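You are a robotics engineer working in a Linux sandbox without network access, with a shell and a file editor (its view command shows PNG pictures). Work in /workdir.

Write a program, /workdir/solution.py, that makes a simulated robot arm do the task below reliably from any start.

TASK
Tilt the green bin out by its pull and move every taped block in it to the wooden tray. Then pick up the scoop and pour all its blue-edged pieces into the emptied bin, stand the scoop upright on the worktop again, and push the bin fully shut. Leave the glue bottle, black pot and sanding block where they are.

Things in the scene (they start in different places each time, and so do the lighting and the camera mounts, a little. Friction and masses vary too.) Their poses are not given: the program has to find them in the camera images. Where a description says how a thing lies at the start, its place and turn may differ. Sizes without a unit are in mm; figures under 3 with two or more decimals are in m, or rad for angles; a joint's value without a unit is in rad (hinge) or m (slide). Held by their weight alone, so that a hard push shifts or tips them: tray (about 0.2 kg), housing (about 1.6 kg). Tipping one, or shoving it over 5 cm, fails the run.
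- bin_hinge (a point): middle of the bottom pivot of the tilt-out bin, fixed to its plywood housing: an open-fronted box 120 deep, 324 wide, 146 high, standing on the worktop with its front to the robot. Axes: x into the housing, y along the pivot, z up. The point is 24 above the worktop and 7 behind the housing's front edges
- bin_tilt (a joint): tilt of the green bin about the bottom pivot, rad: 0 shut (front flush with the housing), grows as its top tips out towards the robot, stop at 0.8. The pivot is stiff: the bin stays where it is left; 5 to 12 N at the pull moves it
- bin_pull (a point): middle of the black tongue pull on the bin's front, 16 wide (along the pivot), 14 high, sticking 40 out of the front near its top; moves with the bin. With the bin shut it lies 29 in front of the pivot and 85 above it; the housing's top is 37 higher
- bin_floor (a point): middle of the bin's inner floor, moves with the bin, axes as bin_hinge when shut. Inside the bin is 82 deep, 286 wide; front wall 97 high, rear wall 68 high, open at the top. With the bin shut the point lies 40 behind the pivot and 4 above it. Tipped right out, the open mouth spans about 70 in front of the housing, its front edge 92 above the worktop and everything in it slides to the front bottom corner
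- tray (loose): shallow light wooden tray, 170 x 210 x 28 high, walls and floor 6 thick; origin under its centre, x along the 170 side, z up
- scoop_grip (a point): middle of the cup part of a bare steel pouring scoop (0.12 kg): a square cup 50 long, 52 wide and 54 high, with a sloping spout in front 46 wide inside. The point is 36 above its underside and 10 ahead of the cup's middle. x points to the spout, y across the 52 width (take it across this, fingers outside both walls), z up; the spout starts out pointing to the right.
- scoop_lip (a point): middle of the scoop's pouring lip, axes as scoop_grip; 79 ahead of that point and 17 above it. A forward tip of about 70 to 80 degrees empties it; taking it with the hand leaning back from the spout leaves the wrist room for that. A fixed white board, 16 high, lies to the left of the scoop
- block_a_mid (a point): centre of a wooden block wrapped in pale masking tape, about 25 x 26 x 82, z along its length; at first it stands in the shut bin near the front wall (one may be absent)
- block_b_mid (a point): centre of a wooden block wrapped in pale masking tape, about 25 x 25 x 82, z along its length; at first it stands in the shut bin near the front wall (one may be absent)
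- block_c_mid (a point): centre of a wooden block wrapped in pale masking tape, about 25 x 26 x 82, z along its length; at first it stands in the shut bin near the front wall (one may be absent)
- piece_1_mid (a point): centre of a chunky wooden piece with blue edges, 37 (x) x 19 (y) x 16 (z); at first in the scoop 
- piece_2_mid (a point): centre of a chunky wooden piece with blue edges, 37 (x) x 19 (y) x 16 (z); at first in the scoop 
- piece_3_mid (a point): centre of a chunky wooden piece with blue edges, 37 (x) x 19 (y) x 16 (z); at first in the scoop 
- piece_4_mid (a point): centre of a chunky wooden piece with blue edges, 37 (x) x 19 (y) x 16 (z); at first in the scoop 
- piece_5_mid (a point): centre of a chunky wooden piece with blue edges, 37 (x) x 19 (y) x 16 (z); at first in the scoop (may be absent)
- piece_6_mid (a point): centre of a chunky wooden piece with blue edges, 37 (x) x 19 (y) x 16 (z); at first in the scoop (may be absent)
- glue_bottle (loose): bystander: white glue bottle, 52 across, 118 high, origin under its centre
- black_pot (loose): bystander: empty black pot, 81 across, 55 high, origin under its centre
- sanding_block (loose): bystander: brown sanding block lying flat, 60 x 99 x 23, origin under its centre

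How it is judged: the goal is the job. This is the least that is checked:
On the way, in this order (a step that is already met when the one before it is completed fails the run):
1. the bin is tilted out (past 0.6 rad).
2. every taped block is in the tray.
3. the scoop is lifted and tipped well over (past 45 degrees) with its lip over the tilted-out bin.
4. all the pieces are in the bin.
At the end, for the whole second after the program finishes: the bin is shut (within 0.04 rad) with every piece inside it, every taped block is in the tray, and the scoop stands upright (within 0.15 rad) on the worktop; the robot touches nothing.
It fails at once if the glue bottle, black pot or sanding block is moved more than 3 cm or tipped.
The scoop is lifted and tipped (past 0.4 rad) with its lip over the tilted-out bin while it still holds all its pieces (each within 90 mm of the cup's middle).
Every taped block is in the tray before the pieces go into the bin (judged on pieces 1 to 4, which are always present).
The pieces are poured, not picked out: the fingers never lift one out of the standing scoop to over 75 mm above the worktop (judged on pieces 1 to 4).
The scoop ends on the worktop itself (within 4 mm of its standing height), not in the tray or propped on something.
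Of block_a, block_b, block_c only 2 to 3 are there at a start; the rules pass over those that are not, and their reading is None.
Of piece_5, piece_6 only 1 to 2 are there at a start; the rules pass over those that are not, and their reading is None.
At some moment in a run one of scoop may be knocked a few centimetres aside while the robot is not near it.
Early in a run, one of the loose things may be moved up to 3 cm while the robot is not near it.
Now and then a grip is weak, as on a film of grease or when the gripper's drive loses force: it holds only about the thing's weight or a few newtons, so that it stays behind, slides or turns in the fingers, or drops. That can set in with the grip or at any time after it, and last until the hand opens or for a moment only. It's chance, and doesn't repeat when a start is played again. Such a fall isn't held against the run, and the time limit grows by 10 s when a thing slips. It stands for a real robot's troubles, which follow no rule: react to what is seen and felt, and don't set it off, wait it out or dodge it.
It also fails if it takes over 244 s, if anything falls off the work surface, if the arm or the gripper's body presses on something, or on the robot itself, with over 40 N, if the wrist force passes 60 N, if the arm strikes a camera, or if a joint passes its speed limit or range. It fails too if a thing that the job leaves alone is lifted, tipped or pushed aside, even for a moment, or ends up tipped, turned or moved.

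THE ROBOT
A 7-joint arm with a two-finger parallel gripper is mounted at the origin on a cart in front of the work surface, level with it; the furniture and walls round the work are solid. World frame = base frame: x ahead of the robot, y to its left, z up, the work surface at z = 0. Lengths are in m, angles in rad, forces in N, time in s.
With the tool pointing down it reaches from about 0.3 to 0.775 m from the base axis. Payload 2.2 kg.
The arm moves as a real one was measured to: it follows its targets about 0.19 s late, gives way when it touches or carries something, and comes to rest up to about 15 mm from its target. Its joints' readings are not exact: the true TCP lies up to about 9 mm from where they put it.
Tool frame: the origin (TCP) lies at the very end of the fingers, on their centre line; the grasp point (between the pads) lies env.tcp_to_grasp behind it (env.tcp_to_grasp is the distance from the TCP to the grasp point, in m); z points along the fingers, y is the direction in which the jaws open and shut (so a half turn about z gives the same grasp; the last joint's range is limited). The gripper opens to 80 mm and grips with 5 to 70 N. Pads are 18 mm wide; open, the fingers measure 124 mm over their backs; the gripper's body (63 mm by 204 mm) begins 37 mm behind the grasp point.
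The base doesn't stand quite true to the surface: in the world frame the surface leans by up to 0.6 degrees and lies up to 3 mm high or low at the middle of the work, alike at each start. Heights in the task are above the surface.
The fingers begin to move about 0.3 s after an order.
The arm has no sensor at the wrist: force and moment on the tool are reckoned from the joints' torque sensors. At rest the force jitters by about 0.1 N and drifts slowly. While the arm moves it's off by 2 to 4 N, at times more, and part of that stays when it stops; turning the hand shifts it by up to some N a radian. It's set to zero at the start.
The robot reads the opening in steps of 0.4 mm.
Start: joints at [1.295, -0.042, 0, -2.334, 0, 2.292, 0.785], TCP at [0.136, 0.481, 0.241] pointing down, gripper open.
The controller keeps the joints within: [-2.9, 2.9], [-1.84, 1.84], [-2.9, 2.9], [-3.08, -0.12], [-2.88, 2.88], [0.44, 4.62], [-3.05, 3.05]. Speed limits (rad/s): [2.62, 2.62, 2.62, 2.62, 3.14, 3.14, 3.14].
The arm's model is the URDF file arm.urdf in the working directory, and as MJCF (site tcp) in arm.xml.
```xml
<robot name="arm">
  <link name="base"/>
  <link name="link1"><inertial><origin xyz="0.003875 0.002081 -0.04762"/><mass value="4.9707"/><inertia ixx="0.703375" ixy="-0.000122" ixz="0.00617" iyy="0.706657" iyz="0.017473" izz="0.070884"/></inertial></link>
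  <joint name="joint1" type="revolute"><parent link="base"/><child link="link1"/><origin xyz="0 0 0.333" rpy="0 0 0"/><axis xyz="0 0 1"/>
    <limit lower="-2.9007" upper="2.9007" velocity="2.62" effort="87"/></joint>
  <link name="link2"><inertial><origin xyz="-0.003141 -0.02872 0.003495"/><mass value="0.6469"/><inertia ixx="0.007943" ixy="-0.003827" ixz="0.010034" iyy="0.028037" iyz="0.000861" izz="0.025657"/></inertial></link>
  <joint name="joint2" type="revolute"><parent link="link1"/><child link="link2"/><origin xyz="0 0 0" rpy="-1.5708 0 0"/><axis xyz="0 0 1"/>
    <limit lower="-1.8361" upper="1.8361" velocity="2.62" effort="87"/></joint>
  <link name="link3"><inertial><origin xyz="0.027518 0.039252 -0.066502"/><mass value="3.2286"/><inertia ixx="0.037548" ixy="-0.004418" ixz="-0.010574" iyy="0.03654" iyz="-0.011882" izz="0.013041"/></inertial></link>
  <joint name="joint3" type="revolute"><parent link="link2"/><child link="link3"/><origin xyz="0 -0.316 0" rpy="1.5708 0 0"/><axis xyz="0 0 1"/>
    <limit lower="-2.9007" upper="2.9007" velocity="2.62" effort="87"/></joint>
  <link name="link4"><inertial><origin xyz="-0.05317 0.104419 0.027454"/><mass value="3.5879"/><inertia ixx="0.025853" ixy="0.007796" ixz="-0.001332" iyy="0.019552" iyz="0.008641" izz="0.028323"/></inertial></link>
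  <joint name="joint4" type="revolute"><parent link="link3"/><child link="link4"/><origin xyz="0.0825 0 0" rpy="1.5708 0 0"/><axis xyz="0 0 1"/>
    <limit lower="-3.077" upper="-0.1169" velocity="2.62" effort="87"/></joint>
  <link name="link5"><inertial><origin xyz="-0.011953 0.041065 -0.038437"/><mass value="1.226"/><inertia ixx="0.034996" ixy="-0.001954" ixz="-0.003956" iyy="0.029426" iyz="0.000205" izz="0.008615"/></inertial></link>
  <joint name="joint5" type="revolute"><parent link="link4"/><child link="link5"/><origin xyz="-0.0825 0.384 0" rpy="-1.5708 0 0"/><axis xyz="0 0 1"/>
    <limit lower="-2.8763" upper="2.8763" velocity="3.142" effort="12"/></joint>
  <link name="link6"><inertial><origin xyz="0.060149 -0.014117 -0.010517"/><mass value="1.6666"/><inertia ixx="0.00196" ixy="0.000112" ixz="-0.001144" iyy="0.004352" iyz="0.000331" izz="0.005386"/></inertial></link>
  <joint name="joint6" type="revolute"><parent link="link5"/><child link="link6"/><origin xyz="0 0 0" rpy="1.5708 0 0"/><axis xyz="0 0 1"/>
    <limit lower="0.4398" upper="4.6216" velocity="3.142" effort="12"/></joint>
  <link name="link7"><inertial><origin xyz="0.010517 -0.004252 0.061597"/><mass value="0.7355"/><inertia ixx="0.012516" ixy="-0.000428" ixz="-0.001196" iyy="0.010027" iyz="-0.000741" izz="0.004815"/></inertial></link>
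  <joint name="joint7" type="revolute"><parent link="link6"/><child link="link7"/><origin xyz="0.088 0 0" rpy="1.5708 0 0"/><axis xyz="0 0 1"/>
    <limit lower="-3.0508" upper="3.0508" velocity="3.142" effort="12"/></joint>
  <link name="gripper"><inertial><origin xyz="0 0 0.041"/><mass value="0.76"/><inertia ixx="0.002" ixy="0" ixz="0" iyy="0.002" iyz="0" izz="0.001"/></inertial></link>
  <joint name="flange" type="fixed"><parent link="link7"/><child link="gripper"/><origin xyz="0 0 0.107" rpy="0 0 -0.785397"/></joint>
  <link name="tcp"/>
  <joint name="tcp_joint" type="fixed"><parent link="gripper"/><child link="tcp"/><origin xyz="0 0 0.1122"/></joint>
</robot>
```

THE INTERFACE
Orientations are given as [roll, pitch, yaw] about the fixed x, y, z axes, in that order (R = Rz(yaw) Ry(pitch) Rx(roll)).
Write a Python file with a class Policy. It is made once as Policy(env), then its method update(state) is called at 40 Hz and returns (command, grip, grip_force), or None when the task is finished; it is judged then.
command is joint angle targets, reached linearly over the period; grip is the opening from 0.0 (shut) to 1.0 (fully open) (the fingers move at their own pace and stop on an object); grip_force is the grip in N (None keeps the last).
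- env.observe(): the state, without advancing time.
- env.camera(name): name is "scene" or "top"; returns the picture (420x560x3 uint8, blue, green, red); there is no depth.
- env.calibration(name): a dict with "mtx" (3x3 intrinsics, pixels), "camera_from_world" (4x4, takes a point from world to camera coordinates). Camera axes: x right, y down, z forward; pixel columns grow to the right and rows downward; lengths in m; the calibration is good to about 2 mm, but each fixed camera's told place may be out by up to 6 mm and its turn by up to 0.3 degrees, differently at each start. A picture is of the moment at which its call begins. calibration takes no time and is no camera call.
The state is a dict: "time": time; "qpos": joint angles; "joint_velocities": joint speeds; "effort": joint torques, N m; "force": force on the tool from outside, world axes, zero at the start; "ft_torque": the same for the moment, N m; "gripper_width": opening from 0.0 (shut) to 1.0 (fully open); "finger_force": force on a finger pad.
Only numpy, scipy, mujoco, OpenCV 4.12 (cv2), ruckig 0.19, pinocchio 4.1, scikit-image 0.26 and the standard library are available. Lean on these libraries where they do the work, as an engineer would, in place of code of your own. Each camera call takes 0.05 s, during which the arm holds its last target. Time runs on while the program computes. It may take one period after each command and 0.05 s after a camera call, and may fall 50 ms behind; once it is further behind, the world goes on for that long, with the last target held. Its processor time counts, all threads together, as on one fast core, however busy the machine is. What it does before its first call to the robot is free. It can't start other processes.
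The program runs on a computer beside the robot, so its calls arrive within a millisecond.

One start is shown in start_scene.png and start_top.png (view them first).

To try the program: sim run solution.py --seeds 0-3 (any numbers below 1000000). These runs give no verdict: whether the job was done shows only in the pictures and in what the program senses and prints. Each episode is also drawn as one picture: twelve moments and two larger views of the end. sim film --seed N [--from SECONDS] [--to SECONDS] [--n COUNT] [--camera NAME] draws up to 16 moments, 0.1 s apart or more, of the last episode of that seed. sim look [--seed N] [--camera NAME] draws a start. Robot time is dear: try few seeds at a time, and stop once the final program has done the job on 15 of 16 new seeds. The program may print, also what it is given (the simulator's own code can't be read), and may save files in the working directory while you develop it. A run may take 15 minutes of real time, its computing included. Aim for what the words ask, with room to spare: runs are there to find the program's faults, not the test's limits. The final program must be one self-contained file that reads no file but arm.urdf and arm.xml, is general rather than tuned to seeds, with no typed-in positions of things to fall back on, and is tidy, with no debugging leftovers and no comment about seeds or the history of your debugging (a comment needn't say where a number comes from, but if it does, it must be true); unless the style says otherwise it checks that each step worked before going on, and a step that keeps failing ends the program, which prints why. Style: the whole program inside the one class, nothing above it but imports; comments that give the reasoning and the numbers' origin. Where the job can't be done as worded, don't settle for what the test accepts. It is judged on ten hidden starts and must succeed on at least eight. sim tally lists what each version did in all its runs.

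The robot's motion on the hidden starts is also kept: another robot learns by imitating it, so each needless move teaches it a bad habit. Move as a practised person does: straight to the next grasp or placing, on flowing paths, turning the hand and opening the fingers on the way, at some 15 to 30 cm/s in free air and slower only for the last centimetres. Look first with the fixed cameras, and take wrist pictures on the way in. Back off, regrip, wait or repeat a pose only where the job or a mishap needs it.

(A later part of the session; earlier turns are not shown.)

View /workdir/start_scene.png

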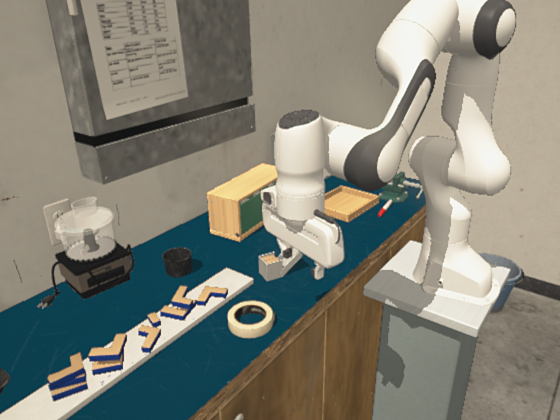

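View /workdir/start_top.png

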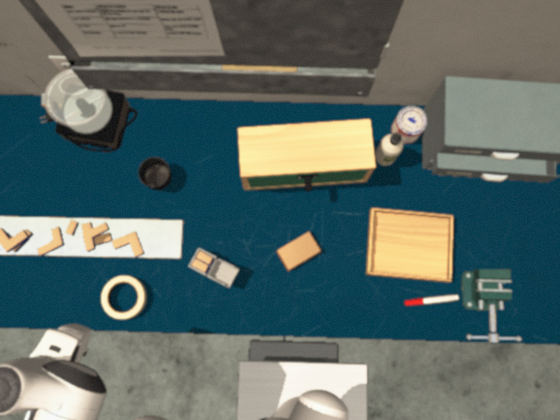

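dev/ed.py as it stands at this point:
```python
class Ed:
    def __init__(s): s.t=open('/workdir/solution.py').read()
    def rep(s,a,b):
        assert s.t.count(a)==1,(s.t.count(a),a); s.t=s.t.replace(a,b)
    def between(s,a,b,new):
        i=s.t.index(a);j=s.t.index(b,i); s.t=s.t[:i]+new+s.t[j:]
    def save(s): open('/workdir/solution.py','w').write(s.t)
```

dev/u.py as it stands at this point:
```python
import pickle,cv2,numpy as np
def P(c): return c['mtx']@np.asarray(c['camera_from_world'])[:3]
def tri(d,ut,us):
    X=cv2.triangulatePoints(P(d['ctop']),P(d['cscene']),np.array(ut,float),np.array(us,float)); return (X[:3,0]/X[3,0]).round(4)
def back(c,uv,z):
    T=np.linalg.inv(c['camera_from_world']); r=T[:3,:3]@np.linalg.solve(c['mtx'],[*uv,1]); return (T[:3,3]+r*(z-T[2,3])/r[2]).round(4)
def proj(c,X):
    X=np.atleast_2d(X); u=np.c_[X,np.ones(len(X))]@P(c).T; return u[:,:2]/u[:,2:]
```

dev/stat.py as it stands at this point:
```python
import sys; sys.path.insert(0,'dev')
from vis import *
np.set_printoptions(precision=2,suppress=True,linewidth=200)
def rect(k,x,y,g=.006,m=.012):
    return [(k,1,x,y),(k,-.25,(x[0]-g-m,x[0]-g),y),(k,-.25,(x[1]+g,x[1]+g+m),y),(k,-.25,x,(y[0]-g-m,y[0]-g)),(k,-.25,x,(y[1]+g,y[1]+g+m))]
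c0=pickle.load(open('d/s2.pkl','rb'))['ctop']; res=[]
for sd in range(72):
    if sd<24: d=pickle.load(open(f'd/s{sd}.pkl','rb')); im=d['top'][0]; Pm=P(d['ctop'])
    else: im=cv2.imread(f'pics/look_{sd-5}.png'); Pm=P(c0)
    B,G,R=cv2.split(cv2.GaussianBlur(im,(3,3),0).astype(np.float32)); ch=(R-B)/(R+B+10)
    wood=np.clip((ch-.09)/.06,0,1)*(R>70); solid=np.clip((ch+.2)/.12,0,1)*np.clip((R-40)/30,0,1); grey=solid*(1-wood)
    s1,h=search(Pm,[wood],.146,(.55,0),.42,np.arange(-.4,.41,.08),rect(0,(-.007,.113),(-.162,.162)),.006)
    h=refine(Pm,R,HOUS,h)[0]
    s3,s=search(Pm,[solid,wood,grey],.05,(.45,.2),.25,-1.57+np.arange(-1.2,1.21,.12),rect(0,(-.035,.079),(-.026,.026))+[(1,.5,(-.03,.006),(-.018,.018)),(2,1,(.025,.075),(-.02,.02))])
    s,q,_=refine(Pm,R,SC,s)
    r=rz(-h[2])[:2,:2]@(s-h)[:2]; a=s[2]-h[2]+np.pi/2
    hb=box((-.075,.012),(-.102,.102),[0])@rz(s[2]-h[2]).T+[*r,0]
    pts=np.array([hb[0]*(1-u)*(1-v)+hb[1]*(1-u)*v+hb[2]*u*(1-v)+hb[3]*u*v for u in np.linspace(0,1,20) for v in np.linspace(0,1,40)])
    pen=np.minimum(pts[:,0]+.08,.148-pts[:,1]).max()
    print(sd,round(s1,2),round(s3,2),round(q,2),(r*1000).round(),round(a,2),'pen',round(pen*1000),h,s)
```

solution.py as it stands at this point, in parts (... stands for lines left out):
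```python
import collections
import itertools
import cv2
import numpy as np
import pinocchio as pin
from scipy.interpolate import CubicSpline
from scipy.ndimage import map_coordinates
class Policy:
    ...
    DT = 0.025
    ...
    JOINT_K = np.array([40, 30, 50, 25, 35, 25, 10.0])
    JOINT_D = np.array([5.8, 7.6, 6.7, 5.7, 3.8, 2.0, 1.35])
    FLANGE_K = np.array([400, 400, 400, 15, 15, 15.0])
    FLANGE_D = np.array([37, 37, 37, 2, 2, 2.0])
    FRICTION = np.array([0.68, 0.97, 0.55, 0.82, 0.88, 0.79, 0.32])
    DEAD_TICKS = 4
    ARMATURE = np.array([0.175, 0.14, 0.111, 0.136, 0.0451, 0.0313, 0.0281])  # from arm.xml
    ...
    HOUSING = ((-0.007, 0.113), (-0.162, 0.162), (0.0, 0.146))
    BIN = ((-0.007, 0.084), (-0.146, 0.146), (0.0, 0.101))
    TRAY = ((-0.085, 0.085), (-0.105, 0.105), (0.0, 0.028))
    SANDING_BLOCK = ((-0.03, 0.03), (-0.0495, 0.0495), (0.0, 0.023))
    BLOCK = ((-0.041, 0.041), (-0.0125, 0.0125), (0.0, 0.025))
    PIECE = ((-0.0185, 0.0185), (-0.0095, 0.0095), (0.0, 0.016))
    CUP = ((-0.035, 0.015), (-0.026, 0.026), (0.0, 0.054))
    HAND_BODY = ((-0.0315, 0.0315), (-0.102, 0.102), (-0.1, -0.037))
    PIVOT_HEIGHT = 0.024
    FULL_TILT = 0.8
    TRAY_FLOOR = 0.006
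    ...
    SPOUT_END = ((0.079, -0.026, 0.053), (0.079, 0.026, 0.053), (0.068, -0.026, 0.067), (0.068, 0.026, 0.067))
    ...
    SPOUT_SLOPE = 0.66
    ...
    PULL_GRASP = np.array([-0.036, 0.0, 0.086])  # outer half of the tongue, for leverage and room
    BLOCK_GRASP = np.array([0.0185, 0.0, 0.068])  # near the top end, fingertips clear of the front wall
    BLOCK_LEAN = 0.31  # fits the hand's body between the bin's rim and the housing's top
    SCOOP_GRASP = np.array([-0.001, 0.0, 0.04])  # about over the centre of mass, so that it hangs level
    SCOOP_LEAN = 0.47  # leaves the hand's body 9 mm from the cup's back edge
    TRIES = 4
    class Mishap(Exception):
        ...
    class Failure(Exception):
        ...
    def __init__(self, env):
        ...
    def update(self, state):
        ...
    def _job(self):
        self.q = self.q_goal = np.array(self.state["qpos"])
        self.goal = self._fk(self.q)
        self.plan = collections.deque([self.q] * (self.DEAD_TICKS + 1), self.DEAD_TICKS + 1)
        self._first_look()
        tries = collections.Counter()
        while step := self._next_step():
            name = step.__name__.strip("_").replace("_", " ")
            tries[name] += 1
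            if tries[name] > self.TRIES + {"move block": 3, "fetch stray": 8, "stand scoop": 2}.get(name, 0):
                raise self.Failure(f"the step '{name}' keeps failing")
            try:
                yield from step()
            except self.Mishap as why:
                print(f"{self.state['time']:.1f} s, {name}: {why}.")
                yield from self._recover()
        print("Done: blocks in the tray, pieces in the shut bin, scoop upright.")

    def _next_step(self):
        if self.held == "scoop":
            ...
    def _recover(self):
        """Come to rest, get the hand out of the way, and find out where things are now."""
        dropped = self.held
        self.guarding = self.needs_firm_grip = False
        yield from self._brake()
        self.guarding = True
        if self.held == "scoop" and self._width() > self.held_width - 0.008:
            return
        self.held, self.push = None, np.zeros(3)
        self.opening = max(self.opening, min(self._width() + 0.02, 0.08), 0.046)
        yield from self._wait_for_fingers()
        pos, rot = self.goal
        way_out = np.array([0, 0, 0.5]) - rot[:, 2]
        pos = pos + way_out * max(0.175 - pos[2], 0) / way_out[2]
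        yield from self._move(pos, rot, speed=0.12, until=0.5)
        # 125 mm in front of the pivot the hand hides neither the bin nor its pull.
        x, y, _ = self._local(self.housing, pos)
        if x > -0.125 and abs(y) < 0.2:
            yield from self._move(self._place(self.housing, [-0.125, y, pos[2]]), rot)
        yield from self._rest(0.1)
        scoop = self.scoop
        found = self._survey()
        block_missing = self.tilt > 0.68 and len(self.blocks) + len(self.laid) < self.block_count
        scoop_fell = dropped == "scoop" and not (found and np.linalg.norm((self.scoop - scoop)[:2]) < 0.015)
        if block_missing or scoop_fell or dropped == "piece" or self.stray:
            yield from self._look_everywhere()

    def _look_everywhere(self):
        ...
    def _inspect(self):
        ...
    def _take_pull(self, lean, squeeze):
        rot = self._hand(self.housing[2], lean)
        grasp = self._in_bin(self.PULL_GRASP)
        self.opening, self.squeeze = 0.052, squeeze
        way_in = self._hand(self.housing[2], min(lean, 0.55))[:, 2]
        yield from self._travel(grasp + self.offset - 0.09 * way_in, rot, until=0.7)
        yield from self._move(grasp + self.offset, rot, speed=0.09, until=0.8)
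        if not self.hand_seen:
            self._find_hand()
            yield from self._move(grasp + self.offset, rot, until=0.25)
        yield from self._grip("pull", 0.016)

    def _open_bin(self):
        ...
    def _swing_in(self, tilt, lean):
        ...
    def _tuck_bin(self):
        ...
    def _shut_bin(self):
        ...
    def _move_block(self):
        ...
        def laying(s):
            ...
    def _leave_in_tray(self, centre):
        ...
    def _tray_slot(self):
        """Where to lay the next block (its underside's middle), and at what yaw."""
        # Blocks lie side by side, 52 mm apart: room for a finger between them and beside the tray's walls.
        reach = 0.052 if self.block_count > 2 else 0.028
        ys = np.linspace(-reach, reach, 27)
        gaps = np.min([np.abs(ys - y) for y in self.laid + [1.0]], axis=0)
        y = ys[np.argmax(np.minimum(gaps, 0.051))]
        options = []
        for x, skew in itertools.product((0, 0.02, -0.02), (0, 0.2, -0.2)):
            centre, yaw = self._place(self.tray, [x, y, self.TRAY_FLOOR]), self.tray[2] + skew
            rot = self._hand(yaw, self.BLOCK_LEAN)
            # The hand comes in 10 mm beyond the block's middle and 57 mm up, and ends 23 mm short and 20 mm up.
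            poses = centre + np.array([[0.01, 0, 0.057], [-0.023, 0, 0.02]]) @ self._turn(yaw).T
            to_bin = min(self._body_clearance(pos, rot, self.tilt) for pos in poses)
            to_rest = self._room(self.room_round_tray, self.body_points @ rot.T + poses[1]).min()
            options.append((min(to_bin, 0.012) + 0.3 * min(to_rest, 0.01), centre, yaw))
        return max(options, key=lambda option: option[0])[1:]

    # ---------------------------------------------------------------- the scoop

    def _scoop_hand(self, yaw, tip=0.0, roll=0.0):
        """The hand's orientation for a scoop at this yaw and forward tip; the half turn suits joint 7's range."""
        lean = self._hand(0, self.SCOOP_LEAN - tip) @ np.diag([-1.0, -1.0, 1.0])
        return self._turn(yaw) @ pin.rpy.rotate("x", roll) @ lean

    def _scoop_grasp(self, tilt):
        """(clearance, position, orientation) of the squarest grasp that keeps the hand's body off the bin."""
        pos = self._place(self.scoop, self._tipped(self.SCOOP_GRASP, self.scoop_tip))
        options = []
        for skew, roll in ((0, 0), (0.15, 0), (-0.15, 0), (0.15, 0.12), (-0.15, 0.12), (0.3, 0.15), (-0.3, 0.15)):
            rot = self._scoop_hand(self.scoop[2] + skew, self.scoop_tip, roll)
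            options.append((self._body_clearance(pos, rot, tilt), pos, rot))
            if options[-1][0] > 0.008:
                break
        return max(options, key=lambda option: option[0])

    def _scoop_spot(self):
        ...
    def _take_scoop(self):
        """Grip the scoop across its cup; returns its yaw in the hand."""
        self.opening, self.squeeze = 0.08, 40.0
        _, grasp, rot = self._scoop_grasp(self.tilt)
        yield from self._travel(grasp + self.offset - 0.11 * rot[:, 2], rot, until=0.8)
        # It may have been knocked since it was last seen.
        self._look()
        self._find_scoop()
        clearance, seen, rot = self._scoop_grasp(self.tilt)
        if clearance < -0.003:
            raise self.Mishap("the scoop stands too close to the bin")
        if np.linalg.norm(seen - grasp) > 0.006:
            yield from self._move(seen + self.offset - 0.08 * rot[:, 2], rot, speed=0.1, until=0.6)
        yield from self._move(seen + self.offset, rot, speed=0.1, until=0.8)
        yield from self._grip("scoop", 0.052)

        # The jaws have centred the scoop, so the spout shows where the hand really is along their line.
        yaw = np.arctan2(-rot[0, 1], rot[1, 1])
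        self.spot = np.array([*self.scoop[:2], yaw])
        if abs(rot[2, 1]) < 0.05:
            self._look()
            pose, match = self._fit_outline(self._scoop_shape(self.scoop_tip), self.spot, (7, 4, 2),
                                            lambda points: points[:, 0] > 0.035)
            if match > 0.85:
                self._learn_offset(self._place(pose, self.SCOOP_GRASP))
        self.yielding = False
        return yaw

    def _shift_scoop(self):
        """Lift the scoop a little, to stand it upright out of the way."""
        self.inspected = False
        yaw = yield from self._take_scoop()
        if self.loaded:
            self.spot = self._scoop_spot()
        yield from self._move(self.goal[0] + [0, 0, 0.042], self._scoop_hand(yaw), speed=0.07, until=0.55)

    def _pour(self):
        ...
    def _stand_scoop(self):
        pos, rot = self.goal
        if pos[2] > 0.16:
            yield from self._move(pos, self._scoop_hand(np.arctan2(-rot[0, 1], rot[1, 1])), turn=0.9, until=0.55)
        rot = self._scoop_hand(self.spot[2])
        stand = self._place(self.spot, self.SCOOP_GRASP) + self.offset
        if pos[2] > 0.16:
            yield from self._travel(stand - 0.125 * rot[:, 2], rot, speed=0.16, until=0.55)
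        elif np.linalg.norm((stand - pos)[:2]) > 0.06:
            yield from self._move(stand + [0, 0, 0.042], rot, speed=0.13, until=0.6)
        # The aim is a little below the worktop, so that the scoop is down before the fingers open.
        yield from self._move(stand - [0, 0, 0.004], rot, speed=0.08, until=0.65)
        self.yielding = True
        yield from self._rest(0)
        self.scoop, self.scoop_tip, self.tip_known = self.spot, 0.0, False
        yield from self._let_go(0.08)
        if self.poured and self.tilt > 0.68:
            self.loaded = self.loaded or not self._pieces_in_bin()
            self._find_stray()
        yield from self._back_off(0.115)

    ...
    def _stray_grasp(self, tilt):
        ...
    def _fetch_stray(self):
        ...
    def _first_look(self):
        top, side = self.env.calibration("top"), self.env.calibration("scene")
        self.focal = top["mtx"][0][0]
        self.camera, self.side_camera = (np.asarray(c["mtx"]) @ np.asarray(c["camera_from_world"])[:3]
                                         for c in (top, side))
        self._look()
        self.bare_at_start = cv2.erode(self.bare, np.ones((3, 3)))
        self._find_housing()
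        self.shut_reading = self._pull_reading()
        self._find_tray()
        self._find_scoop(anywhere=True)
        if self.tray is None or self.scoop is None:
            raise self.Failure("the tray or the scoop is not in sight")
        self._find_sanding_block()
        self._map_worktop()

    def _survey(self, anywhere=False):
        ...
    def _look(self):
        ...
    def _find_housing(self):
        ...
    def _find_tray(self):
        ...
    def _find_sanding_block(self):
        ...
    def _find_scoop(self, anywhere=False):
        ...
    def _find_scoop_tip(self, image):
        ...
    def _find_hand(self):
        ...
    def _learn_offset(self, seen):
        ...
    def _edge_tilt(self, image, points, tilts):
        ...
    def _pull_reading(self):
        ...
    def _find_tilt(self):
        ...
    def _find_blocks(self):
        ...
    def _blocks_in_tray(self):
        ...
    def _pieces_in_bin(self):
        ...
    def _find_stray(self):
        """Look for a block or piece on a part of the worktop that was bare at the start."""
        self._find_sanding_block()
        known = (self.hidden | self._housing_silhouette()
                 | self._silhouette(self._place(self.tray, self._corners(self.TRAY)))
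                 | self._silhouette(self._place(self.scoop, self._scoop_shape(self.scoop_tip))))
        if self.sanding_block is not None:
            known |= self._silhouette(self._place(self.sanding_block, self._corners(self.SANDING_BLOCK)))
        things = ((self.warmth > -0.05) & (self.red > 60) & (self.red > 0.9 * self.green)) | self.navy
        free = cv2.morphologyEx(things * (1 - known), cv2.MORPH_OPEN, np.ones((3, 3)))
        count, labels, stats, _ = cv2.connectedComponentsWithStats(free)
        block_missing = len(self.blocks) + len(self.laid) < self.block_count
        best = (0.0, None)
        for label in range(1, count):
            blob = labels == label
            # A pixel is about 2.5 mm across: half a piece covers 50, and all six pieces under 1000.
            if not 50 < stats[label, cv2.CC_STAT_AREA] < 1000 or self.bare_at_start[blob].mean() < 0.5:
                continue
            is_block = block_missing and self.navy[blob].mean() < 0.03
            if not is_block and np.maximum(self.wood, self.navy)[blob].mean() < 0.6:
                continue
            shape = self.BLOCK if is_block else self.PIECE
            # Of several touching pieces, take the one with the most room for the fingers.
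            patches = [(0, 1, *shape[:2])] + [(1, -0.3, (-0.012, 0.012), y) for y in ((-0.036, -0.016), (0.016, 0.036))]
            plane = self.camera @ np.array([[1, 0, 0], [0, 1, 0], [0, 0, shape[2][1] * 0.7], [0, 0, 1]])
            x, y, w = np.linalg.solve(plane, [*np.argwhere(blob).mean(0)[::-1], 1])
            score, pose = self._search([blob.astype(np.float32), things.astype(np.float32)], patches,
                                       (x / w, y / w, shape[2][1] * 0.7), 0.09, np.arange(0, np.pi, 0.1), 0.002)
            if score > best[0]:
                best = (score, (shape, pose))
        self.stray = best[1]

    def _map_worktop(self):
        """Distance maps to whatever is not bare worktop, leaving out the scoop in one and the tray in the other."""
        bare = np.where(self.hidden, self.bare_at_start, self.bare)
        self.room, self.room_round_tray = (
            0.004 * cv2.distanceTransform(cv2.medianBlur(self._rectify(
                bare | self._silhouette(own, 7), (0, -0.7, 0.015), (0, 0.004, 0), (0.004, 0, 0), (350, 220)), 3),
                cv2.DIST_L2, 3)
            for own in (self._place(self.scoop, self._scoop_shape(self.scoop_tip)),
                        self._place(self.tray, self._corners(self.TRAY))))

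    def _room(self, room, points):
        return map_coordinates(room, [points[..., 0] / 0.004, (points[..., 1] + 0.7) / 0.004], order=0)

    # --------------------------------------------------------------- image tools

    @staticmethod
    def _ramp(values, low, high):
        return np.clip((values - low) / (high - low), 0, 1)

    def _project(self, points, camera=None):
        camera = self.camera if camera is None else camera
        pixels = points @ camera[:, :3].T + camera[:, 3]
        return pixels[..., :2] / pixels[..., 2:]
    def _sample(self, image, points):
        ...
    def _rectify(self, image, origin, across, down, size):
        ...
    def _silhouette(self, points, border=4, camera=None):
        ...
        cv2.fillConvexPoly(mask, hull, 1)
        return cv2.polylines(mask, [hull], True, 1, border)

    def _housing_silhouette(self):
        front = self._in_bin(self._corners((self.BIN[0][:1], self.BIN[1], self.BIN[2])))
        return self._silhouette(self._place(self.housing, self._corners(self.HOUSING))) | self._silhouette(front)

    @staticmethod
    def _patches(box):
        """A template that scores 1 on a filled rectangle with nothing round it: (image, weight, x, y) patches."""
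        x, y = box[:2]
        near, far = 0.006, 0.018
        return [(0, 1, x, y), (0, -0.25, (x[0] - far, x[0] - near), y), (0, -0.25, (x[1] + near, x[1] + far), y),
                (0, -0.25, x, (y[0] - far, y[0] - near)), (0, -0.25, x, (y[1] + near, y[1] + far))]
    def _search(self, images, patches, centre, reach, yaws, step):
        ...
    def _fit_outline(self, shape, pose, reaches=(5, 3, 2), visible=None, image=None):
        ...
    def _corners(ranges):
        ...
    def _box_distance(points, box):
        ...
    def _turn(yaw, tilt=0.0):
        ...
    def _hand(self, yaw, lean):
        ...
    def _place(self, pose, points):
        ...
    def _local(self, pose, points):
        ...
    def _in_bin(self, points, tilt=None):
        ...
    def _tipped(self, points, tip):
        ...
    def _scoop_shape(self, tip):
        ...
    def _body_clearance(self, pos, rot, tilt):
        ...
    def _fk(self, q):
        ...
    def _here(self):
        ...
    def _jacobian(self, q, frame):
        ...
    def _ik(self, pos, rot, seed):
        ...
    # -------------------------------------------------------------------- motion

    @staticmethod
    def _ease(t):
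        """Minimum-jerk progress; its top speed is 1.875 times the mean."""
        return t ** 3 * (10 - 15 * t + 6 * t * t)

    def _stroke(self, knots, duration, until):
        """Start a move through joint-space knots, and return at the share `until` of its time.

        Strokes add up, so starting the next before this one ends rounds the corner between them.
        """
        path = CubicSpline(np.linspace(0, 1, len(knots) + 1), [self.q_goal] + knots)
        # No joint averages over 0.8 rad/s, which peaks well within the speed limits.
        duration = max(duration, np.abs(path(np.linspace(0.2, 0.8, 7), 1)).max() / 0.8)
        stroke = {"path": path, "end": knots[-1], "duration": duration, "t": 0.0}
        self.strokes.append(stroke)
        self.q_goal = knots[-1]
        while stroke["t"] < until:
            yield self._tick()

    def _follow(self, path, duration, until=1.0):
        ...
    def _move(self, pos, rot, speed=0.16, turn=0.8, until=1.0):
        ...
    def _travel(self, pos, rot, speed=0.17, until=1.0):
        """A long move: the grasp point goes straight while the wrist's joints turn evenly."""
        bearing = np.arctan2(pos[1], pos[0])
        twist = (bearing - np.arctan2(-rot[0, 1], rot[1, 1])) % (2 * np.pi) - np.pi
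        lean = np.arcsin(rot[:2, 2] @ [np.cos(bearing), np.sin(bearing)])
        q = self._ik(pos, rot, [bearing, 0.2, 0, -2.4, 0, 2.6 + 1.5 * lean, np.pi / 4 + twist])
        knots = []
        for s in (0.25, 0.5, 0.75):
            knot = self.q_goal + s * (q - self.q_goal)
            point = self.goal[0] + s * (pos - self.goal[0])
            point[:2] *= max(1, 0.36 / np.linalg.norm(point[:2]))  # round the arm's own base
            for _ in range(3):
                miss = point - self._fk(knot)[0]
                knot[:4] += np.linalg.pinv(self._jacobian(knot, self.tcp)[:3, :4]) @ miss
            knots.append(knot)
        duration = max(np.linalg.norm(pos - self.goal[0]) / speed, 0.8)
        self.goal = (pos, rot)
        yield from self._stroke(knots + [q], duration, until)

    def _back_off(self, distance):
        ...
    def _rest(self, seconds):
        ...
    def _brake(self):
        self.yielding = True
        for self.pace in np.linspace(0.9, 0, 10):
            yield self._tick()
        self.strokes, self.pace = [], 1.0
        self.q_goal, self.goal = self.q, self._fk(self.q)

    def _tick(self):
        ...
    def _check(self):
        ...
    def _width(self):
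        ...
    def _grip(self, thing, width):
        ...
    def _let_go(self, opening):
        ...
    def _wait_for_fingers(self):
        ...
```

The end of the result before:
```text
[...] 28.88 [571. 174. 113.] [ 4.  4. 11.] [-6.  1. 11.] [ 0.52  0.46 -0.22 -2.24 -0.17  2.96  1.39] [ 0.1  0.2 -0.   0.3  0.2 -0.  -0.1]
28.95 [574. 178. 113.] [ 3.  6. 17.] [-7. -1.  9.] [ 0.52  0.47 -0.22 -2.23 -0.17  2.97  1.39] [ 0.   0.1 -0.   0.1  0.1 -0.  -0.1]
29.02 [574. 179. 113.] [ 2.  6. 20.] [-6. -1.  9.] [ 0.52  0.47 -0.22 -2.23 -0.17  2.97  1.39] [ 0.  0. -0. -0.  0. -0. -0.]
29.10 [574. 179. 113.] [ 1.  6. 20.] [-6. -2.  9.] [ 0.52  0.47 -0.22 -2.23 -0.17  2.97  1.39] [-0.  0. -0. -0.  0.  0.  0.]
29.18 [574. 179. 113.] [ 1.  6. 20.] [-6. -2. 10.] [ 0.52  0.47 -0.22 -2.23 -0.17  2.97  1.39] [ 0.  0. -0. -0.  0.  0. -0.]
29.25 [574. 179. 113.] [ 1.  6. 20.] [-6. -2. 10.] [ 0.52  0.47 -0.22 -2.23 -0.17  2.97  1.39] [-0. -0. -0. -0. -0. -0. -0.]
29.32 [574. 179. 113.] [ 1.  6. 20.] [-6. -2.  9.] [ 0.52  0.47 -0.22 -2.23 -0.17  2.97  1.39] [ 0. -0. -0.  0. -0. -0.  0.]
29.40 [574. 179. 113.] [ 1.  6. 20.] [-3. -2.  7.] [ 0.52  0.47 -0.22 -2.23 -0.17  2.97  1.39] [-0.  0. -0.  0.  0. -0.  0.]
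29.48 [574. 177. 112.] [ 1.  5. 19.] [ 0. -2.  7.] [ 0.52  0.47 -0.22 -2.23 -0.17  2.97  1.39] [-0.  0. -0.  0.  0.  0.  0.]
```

```bash
cd /workdir; python3 - <<'E'
import sys; sys.path.insert(0,'dev')
from ed import Ed
e=Ed()
e.between("\n        # The jaws have centred the scoop","    def _shift_scoop",'''        yaw = np.arctan2(-rot[0, 1], rot[1, 1])
        self.spot, self.yielding = np.array([*self.scoop[:2], yaw]), False
        return yaw

''')
e.rep("returns its yaw in the hand","returns the yaw that the jaws give it")
e.rep("""        self.goal = (pos, rot)
        yield from self._stroke(knots + [q], duration, until)""","""        self.goal = (pos, rot)
        # However long the way, the next move starts at most 0.6 s early, so that the approach is a straight one.
        yield from self._stroke(knots + [q], duration, until, overlap=0.6)""")
e.rep("def _stroke(self, knots, duration, until):","def _stroke(self, knots, duration, until, overlap=np.inf):")
e.rep('while stroke["t"] < until:','while stroke["t"] < max(until, 1 - overlap / duration):')
e.rep("""        # The aim is a little below the worktop, so that the scoop is down before the fingers open.
        yield from self._move(stand - [0, 0, 0.004], rot, speed=0.08, until=0.65)
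        self.yielding = True
        yield from self._rest(0)
""","""        yield from self._move(stand + [0, 0, 0.012], rot, speed=0.11, until=0.62)
        # The last bit is slow, and aims a little below the worktop so that the scoop is down before it is let go.
        self.yielding = True
        yield from self._move(stand - [0, 0, 0.004], rot, speed=0.02, until=0.75)
""")
e.rep("""        self.strokes, self.pace = [], 1.0
        self.q_goal, self.goal = self.q, self._fk(self.q)
""","""        self.strokes, self.pace, self.q_goal = [], 1.0, self.q
        # Take up the place where the arm really is, so that it does not go on leaning on anything.
        self.push, self.goal = np.zeros(3), self._here()
        yield from self._stroke([np.array(self.state["qpos"])], 0.25, 1.0)
""")
e.rep("        self.held, self.push = None, np.zeros(3)\n        self.opening = max","        self.held = None\n        self.opening = max")
e.rep("""                yield from self._recover()
""","""                try:
                    yield from self._recover()
                except self.Mishap as why:
                    raise self.Failure(f"while backing away, {why}")
""")
e.rep("""        if block_missing or scoop_fell""","""        if not self.hand_seen:
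            # A miss this early may come from the offset between camera and arm, so measure it now.
            yield from self._travel(self._place(self.housing, [-0.11, 0, 0.16]), self._hand(self.housing[2], 0.27))
            self._find_hand()
        if block_missing or scoop_fell""")
e.between("        options = []\n        for x, skew in itertools.product((0, 0.02","    # ---------------------------------------------------------------- the scoop","""        # The row is shifted or turned only if the hand's body would otherwise meet the bin or another tall thing.
        options = []
        for skew, x in itertools.product((0, 0.2, -0.2), (0, 0.02, -0.02)):
            yaw = self.tray[2] + skew
            rot = self._hand(yaw, self.BLOCK_LEAN)
            # The hand comes in 10 mm beyond the block's middle and 57 mm up, and ends 23 mm short and 20 mm up.
            first, last = (self._place(self.tray, [[x, -reach, self.TRAY_FLOOR], [x, reach, self.TRAY_FLOOR]])
                           + self._turn(yaw) @ shift for shift in ([0.01, 0, 0.057], [-0.023, 0, 0.02]))
            to_bin = min(self._body_clearance(pos, rot, self.tilt) for pos in [*first, *last])
            underside = self._corners(((-0.02, 0.02), self.HAND_BODY[1], self.HAND_BODY[2][1:])) @ rot.T
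            to_rest = self._room(self.room_round_tray, underside + last[:, None]).min()
            options.append((min(to_bin, 0.01) + 0.5 * min(to_rest, 0.006), x, yaw))
        _, x, yaw = max(options, key=lambda option: option[0])
        return self._place(self.tray, [x, y, self.TRAY_FLOOR]), yaw

""")
e.between("    def _map_worktop","    def _room(",'''    def _map_worktop(self):
        """Maps of the distance to anything that is not bare worktop: one for standing the scoop, and one for
        the hand over the tray, which passes above the tray itself and the flat sanding block."""
        bare = np.where(self.hidden, self.bare_at_start, self.bare)
        scoop = self._silhouette(self._place(self.scoop, self._scoop_shape(self.scoop_tip)), 7)
        low = self._silhouette(self._place(self.tray, self._corners(self.TRAY)), 7) | self._sanding_silhouette()
        views = [self._rectify(bare | ignored, (0, -0.7, 0.015), (0, 0.004, 0), (0.004, 0, 0), (350, 220))
                 for ignored in (scoop, low)]
        self.room, self.room_round_tray = (0.004 * cv2.distanceTransform(cv2.medianBlur(view, 3), cv2.DIST_L2, 3)
                                           for view in views)

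''')
e.rep("""        known = (self.hidden | self._housing_silhouette()
""","""        known = (self.hidden | self._housing_silhouette() | self._sanding_silhouette()
""")
e.rep("""        if self.sanding_block is not None:
            known |= self._silhouette(self._place(self.sanding_block, self._corners(self.SANDING_BLOCK)))
""","")
e.rep("    @staticmethod\n    def _patches","""    def _sanding_silhouette(self):
        return self._silhouette(self._place(self.sanding_block, self._corners(self.SANDING_BLOCK)))

    @staticmethod
    def _patches""")
e.rep("""        self._find_sanding_block()
        self._map_worktop()""","""        self._find_sanding_block()
        if self.sanding_block is None:
            self.sanding_block = self.tray  # not seen apart from the others; this masks nothing more
        self._map_worktop()""")
e.save()
E
cat > dev/plan.py <<'E'
# planning decisions over all the saved layouts
import sys; sys.path.insert(0,'dev'); sys.path.insert(0,'.')
from u import *
import solution
np.set_printoptions(precision=3,suppress=True,linewidth=220)
d2=pickle.load(open('d/s2.pkl','rb'))
for sd in range(72):
    d=pickle.load(open(f'd/s{sd}.pkl','rb')) if sd<24 else dict(d2,top=[cv2.imread(f'pics/look_{sd-5}.png')])
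    class E:
        tcp_to_grasp=.0088
        calibration=lambda n:d['c'+n]; camera=lambda n:d[n][0]; observe=lambda:d['st']
    p=solution.Policy(E)
    try:
        p._first_look(); g=p._scoop_grasp(.8)[0]; g0=p._scoop_grasp(0)[0]; sp=p._scoop_spot(); p.tilt=.8; p.block_count=3; c,y=p._tray_slot()
        l=p._local(p.tray,c); rot=p._hand(y,.31); cl=min(p._body_clearance(p._place(p.tray,[l[0],.052,.006])+p._turn(y)@s,rot,.8) for s in([.01,0,.057],[-.023,0,.02]))
        print(sd,'H',p.housing,'clr %.0f %.0f'%(g*1e3,g0*1e3),'spot',sp[:2],'%.0f'%(np.linalg.norm((sp-p.scoop)[:2])*1e3),'T',p.tray,'x %.0f skew %.1f clr %.0f'%(l[0]*1e3,y-p.tray[2],cl*1e3),p.sanding_block is p.tray,round(p.shut_reading,3))
    except p.Failure as w: print(sd,'FAIL',w)
E
python3 dev/plan.py
```

```text
0 H [ 0.573  0.05  -0.122] clr 19 28 spot [0.536 0.273] 71 T [ 0.464 -0.267  0.088] x 0 skew 0.0 clr 28 False -0.043
1 H [0.625 0.046 0.104] clr 14 74 spot [0.422 0.241] 80 T [ 0.464 -0.264 -0.037] x 0 skew 0.0 clr 68 False -0.02
2 H [ 0.606  0.09  -0.102] clr -7 34 spot [0.326 0.339] 177 T [ 0.465 -0.265 -0.179] x 20 skew 0.0 clr 66 False -0.04
3 H [ 0.615 -0.046  0.008] clr 102 127 spot [0.415 0.238] 0 T [ 0.46  -0.303  0.012] x 0 skew 0.0 clr 54 False -0.036
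4 H [ 0.623  0.    -0.108] clr 54 97 spot [0.447 0.238] 10 T [ 0.447 -0.271 -0.136] x 20 skew 0.0 clr 24 False -0.048
5 H [ 0.622 -0.014 -0.11 ] clr 54 116 spot [0.425 0.223] 10 T [ 0.44  -0.24   0.019] x -0 skew 0.0 clr 66 False -0.051
6 H [ 0.56   0.06  -0.029] clr 15 40 spot [0.356 0.28 ] 85 T [ 0.477 -0.244 -0.065] x -20 skew 0.2 clr 15 False -0.011
7 H [ 0.603  0.066 -0.066] clr -1 40 spot [0.351 0.294] 135 T [ 0.488 -0.315  0.13 ] x -0 skew 0.0 clr 88 False -0.043
8 H [0.576 0.119 0.065] clr -6 30 spot [0.326 0.32 ] 113 T [ 0.492 -0.323 -0.053] x -0 skew 0.0 clr 137 False -0.04
9 H [ 0.619 -0.026  0.061] clr 100 133 spot [0.396 0.249] 0 T [ 0.513 -0.257  0.164] x -0 skew 0.0 clr 29 False -0.043
10 H [ 0.6    0.064 -0.036] clr 163 208 spot [0.336 0.285] 0 T [ 0.435 -0.216 -0.057] x 0 skew 0.0 clr 49 False -0.024
11 H [ 0.53   0.033 -0.115] clr 16 26 spot [0.412 0.263] 70 T [ 0.45  -0.263 -0.148] x 20 skew 0.2 clr 1 False -0.037
12 H [ 0.612  0.078 -0.084] clr -4 21 spot [0.563 0.292] 99 T [ 0.437 -0.301 -0.159] x 20 skew 0.2 clr 96 False -0.041
13 H [0.569 0.102 0.065] clr -31 13 spot [0.34 0.3 ] 164 T [ 0.453 -0.227  0.072] x -0 skew 0.0 clr 42 False 0.08
14 H [0.571 0.004 0.088] clr 18 28 spot [0.439 0.232] 0 T [ 0.452 -0.284  0.09 ] x 0 skew 0.0 clr 42 False -0.045
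15 H [0.61  0.053 0.036] clr 89 132 spot [0.368 0.254] 14 T [ 0.482 -0.287  0.132] x -0 skew 0.0 clr 62 False -0.031
16 H [0.567 0.057 0.08 ] clr 90 111 spot [0.356 0.278] 10 T [ 0.515 -0.259  0.135] x -20 skew 0.0 clr 16 False -0.002
17 H [ 0.555  0.069 -0.064] clr 0 37 spot [0.337 0.301] 120 T [ 0.502 -0.271  0.143] x 0 skew 0.0 clr 37 False 0.402
18 H [ 0.576  0.091 -0.103] clr -9 31 spot [0.323 0.334] 208 T [ 0.482 -0.262  0.029] x -0 skew 0.0 clr 58 False -0.05
19 H [ 0.574  0.074 -0.106] clr 21 72 spot [0.343 0.315] 86 T [ 0.48  -0.262  0.016] x -0 skew 0.0 clr 42 False -0.018
20 H [ 0.603  0.009 -0.054] clr 93 112 spot [0.448 0.233] 0 T [ 0.486 -0.32   0.17 ] x -0 skew 0.0 clr 46 False -0.041
21 H [ 0.651  0.01  -0.103] clr 67 121 spot [0.447 0.244] 10 T [ 0.489 -0.218 -0.157] x -0 skew 0.0 clr 30 False 0.01
22 H [0.605 0.013 0.031] clr 20 57 spot [0.437 0.222] 0 T [ 0.465 -0.237  0.132] x -0 skew 0.0 clr 55 False -0.037
23 H [ 0.586  0.112 -0.099] clr -42 6 spot [0.695 0.391] 290 T [ 0.513 -0.283 -0.122] x 0 skew 0.0 clr 85 False -0.033
24 H [ 0.592 -0.002 -0.031] clr 25 65 spot [0.434 0.22 ] 0 T [ 0.451 -0.278 -0.197] x -0 skew 0.2 clr 28 False -0.011
25 H [ 0.656  0.015 -0.06 ] clr 42 65 spot [0.499 0.24 ] 30 T [ 0.446 -0.273  0.021] x 0 skew 0.0 clr 100 False 0.003
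26 H [0.57  0.028 0.024] clr 24 36 spot [0.433 0.246] 0 T [ 0.477 -0.295 -0.157] x 0 skew 0.0 clr 24 False -0.026
27 H [ 0.646  0.046 -0.102] clr 34 93 spot [0.455 0.282] 50 T [ 0.464 -0.231 -0.172] x 0 skew 0.0 clr 40 False -0.024
28 H [0.605 0.044 0.113] clr 50 79 spot [0.407 0.257] 0 T [ 0.498 -0.243 -0.024] x -0 skew 0.0 clr 21 False 0.032
29 H [ 0.544  0.008 -0.038] clr 36 36 spot [0.442 0.261] 0 T [ 0.484 -0.349 -0.221] x 0 skew 0.0 clr 47 False -0.031
30 H [ 0.611  0.011 -0.03 ] clr 61 62 spot [0.466 0.23 ] 0 T [ 0.446 -0.222 -0.203] x -0 skew 0.0 clr 31 False -0.04
31 H [0.595 0.117 0.02 ] clr 24 84 spot [0.312 0.322] 100 T [ 0.469 -0.287 -0.072] x 0 skew 0.2 clr 107 False -0.002
32 H [ 0.597  0.081 -0.076] clr -18 11 spot [0.542 0.299] 114 T [ 0.496 -0.278  0.041] x -0 skew 0.0 clr 64 False -0.029
33 H [ 0.56   0.068 -0.186] clr -9 29 spot [0.339 0.327] 142 T [ 0.396 -0.241 -0.309] x -0 skew 0.0 clr 38 False -0.042
34 H [0.569 0.131 0.032] clr 32 76 spot [0.332 0.34 ] 78 T [ 0.502 -0.25   0.157] x 0 skew 0.0 clr 76 False 0.02
35 H [ 0.594  0.062 -0.075] clr 9 20 spot [0.535 0.285] 92 T [ 0.415 -0.241 -0.104] x 20 skew 0.0 clr 36 False 0.008
36 H [ 0.565 -0.023 -0.104] clr 59 81 spot [0.417 0.228] 0 T [ 0.409 -0.299  0.074] x 0 skew 0.0 clr 49 False 0.064
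37 H [ 0.615  0.001 -0.005] clr 8 70 spot [0.438 0.213] 30 T [ 0.452 -0.26  -0.222] x 0 skew 0.0 clr 30 False -0.037
38 H [ 0.527 -0.006 -0.123] clr 165 189 spot [0.337 0.354] 0 T [ 0.366 -0.301 -0.233] x 20 skew 0.2 clr 19 False -0.008
39 H [ 0.621  0.074 -0.061] clr 27 80 spot [0.343 0.302] 117 T [ 0.482 -0.264 -0.123] x -0 skew 0.0 clr 50 False -0.035
40 H [ 0.632 -0.022 -0.285] clr 51 112 spot [0.485 0.24 ] 14 T [ 0.444 -0.23  -0.241] x -0 skew 0.0 clr 28 False -0.017
41 H [0.568 0.09  0.04 ] clr 10 48 spot [0.335 0.293] 106 T [ 0.423 -0.296  0.009] x 0 skew 0.0 clr 96 False 0.363
42 H [ 0.562  0.095 -0.061] clr 16 75 spot [0.345 0.326] 108 T [ 0.406 -0.227  0.013] x -0 skew 0.0 clr 53 False -0.004
43 H [0.642 0.025 0.067] clr 127 159 spot [0.399 0.238] 0 T [ 0.45  -0.306 -0.106] x 20 skew 0.0 clr 70 False -0.035
44 H [ 0.603 -0.01   0.092] clr 27 27 spot [0.463 0.2  ] 0 T [ 0.476 -0.28  -0.084] x 0 skew 0.0 clr 27 False -0.027
45 H [0.556 0.026 0.066] clr 107 122 spot [0.351 0.251] 0 T [ 0.438 -0.247  0.034] x -0 skew 0.0 clr 30 False -0.031
46 H [ 0.603 -0.01   0.01 ] clr 74 75 spot [0.445 0.228] 0 T [ 0.484 -0.335  0.093] x 0 skew 0.0 clr 41 False -0.01
47 H [ 0.631  0.069 -0.092] clr 56 126 spot [0.327 0.314] 170 T [ 0.511 -0.311  0.145] x -0 skew 0.0 clr 91 False -0.017
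48 H [0.553 0.045 0.035] clr -25 -15 spot [0.462 0.251] 60 T [ 0.461 -0.253  0.005] x -20 skew 0.0 clr 21 False -0.037
49 H [0.595 0.004 0.002] clr 14 29 spot [0.453 0.221] 30 T [ 0.434 -0.235 -0.178] x -0 skew 0.0 clr 34 False -0.022
50 H [0.607 0.064 0.063] clr 8 56 spot [0.377 0.259] 89 T [ 0.449 -0.285 -0.025] x 0 skew 0.0 clr 75 False -0.045
51 H [ 0.578  0.033 -0.036] clr 112 131 spot [0.388 0.282] 0 T [ 0.437 -0.284 -0.186] x 20 skew 0.2 clr 28 False -0.022
52 H [ 0.552  0.024 -0.145] clr 62 62 spot [0.447 0.264] 0 T [ 0.486 -0.272 -0.218] x -20 skew 0.2 clr -1 False -0.035
53 H [ 0.534 -0.007  0.061] clr 64 64 spot [0.458 0.244] 0 T [ 0.41  -0.265  0.033] x 20 skew 0.0 clr 20 False -0.031
54 H [0.59  0.002 0.062] clr 56 56 spot [0.458 0.245] 0 T [ 0.459 -0.22   0.064] x -0 skew 0.0 clr 42 False -0.007
55 H [0.626 0.082 0.045] clr 70 138 spot [0.321 0.283] 71 T [ 0.466 -0.26   0.293] x -0 skew 0.0 clr 114 False -0.025
56 H [0.602 0.026 0.021] clr 121 155 spot [0.363 0.263] 0 T [ 0.482 -0.265  0.007] x -0 skew 0.0 clr 25 False -0.034
57 H [ 0.584  0.009 -0.197] clr 12 67 spot [0.417 0.259] 60 T [ 0.41  -0.293 -0.304] x 20 skew 0.0 clr 34 False -0.03
58 H [ 0.58   0.076 -0.115] clr 8 38 spot [0.363 0.316] 103 T [ 0.453 -0.282 -0.185] x 20 skew 0.0 clr 60 False -0.002
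59 H [0.551 0.021 0.127] clr 58 67 spot [0.372 0.255] 0 T [ 0.447 -0.228  0.117] x -0 skew 0.0 clr 33 False -0.041
60 H [0.569 0.035 0.077] clr -34 -15 spot [0.458 0.237] 70 T [ 0.462 -0.246  0.156] x 0 skew 0.0 clr 37 False 0.192
61 H [0.6   0.025 0.037] clr 12 56 spot [0.429 0.231] 40 T [ 0.476 -0.274  0.166] x -0 skew 0.0 clr 51 False -0.016
62 H [ 0.574  0.103 -0.083] clr -30 11 spot [0.554 0.368] 189 T [ 0.428 -0.265  0.121] x 0 skew 0.0 clr 89 False -0.03
63 H [ 0.592 -0.016  0.042] clr 83 83 spot [0.479 0.232] 0 T [ 0.454 -0.225 -0.129] x 0 skew 0.0 clr 24 False 0.027
64 H [0.588 0.059 0.044] clr 23 48 spot [0.344 0.262] 85 T [ 0.412 -0.281  0.04 ] x 0 skew 0.0 clr 92 False -0.026
65 H [ 0.569  0.097 -0.092] clr -14 19 spot [0.327 0.333] 156 T [ 0.446 -0.259 -0.204] x 20 skew 0.0 clr 59 False -0.031
66 H [0.592 0.051 0.004] clr 107 146 spot [0.358 0.285] 0 T [ 0.433 -0.241 -0.049] x -0 skew 0.2 clr 67 False -0.045
67 H [ 0.553  0.022 -0.086] clr 8 29 spot [0.435 0.243] 10 T [ 0.483 -0.279 -0.098] x -20 skew 0.0 clr 5 False -0.018
68 H [ 0.599  0.034 -0.029] clr 45 82 spot [0.419 0.253] 40 T [ 0.473 -0.26  -0.039] x 0 skew 0.0 clr 20 False 0.381
69 H [0.56  0.019 0.033] clr 104 104 spot [0.405 0.266] 0 T [ 0.433 -0.218 -0.048] x -0 skew 0.0 clr 25 False -0.015
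70 H [0.55  0.023 0.053] clr 67 67 spot [0.48  0.278] 10 T [ 0.489 -0.281 -0.25 ] x -0 skew 0.2 clr 2 False -0.022
71 FAIL the tray or the scoop is not in sight
```

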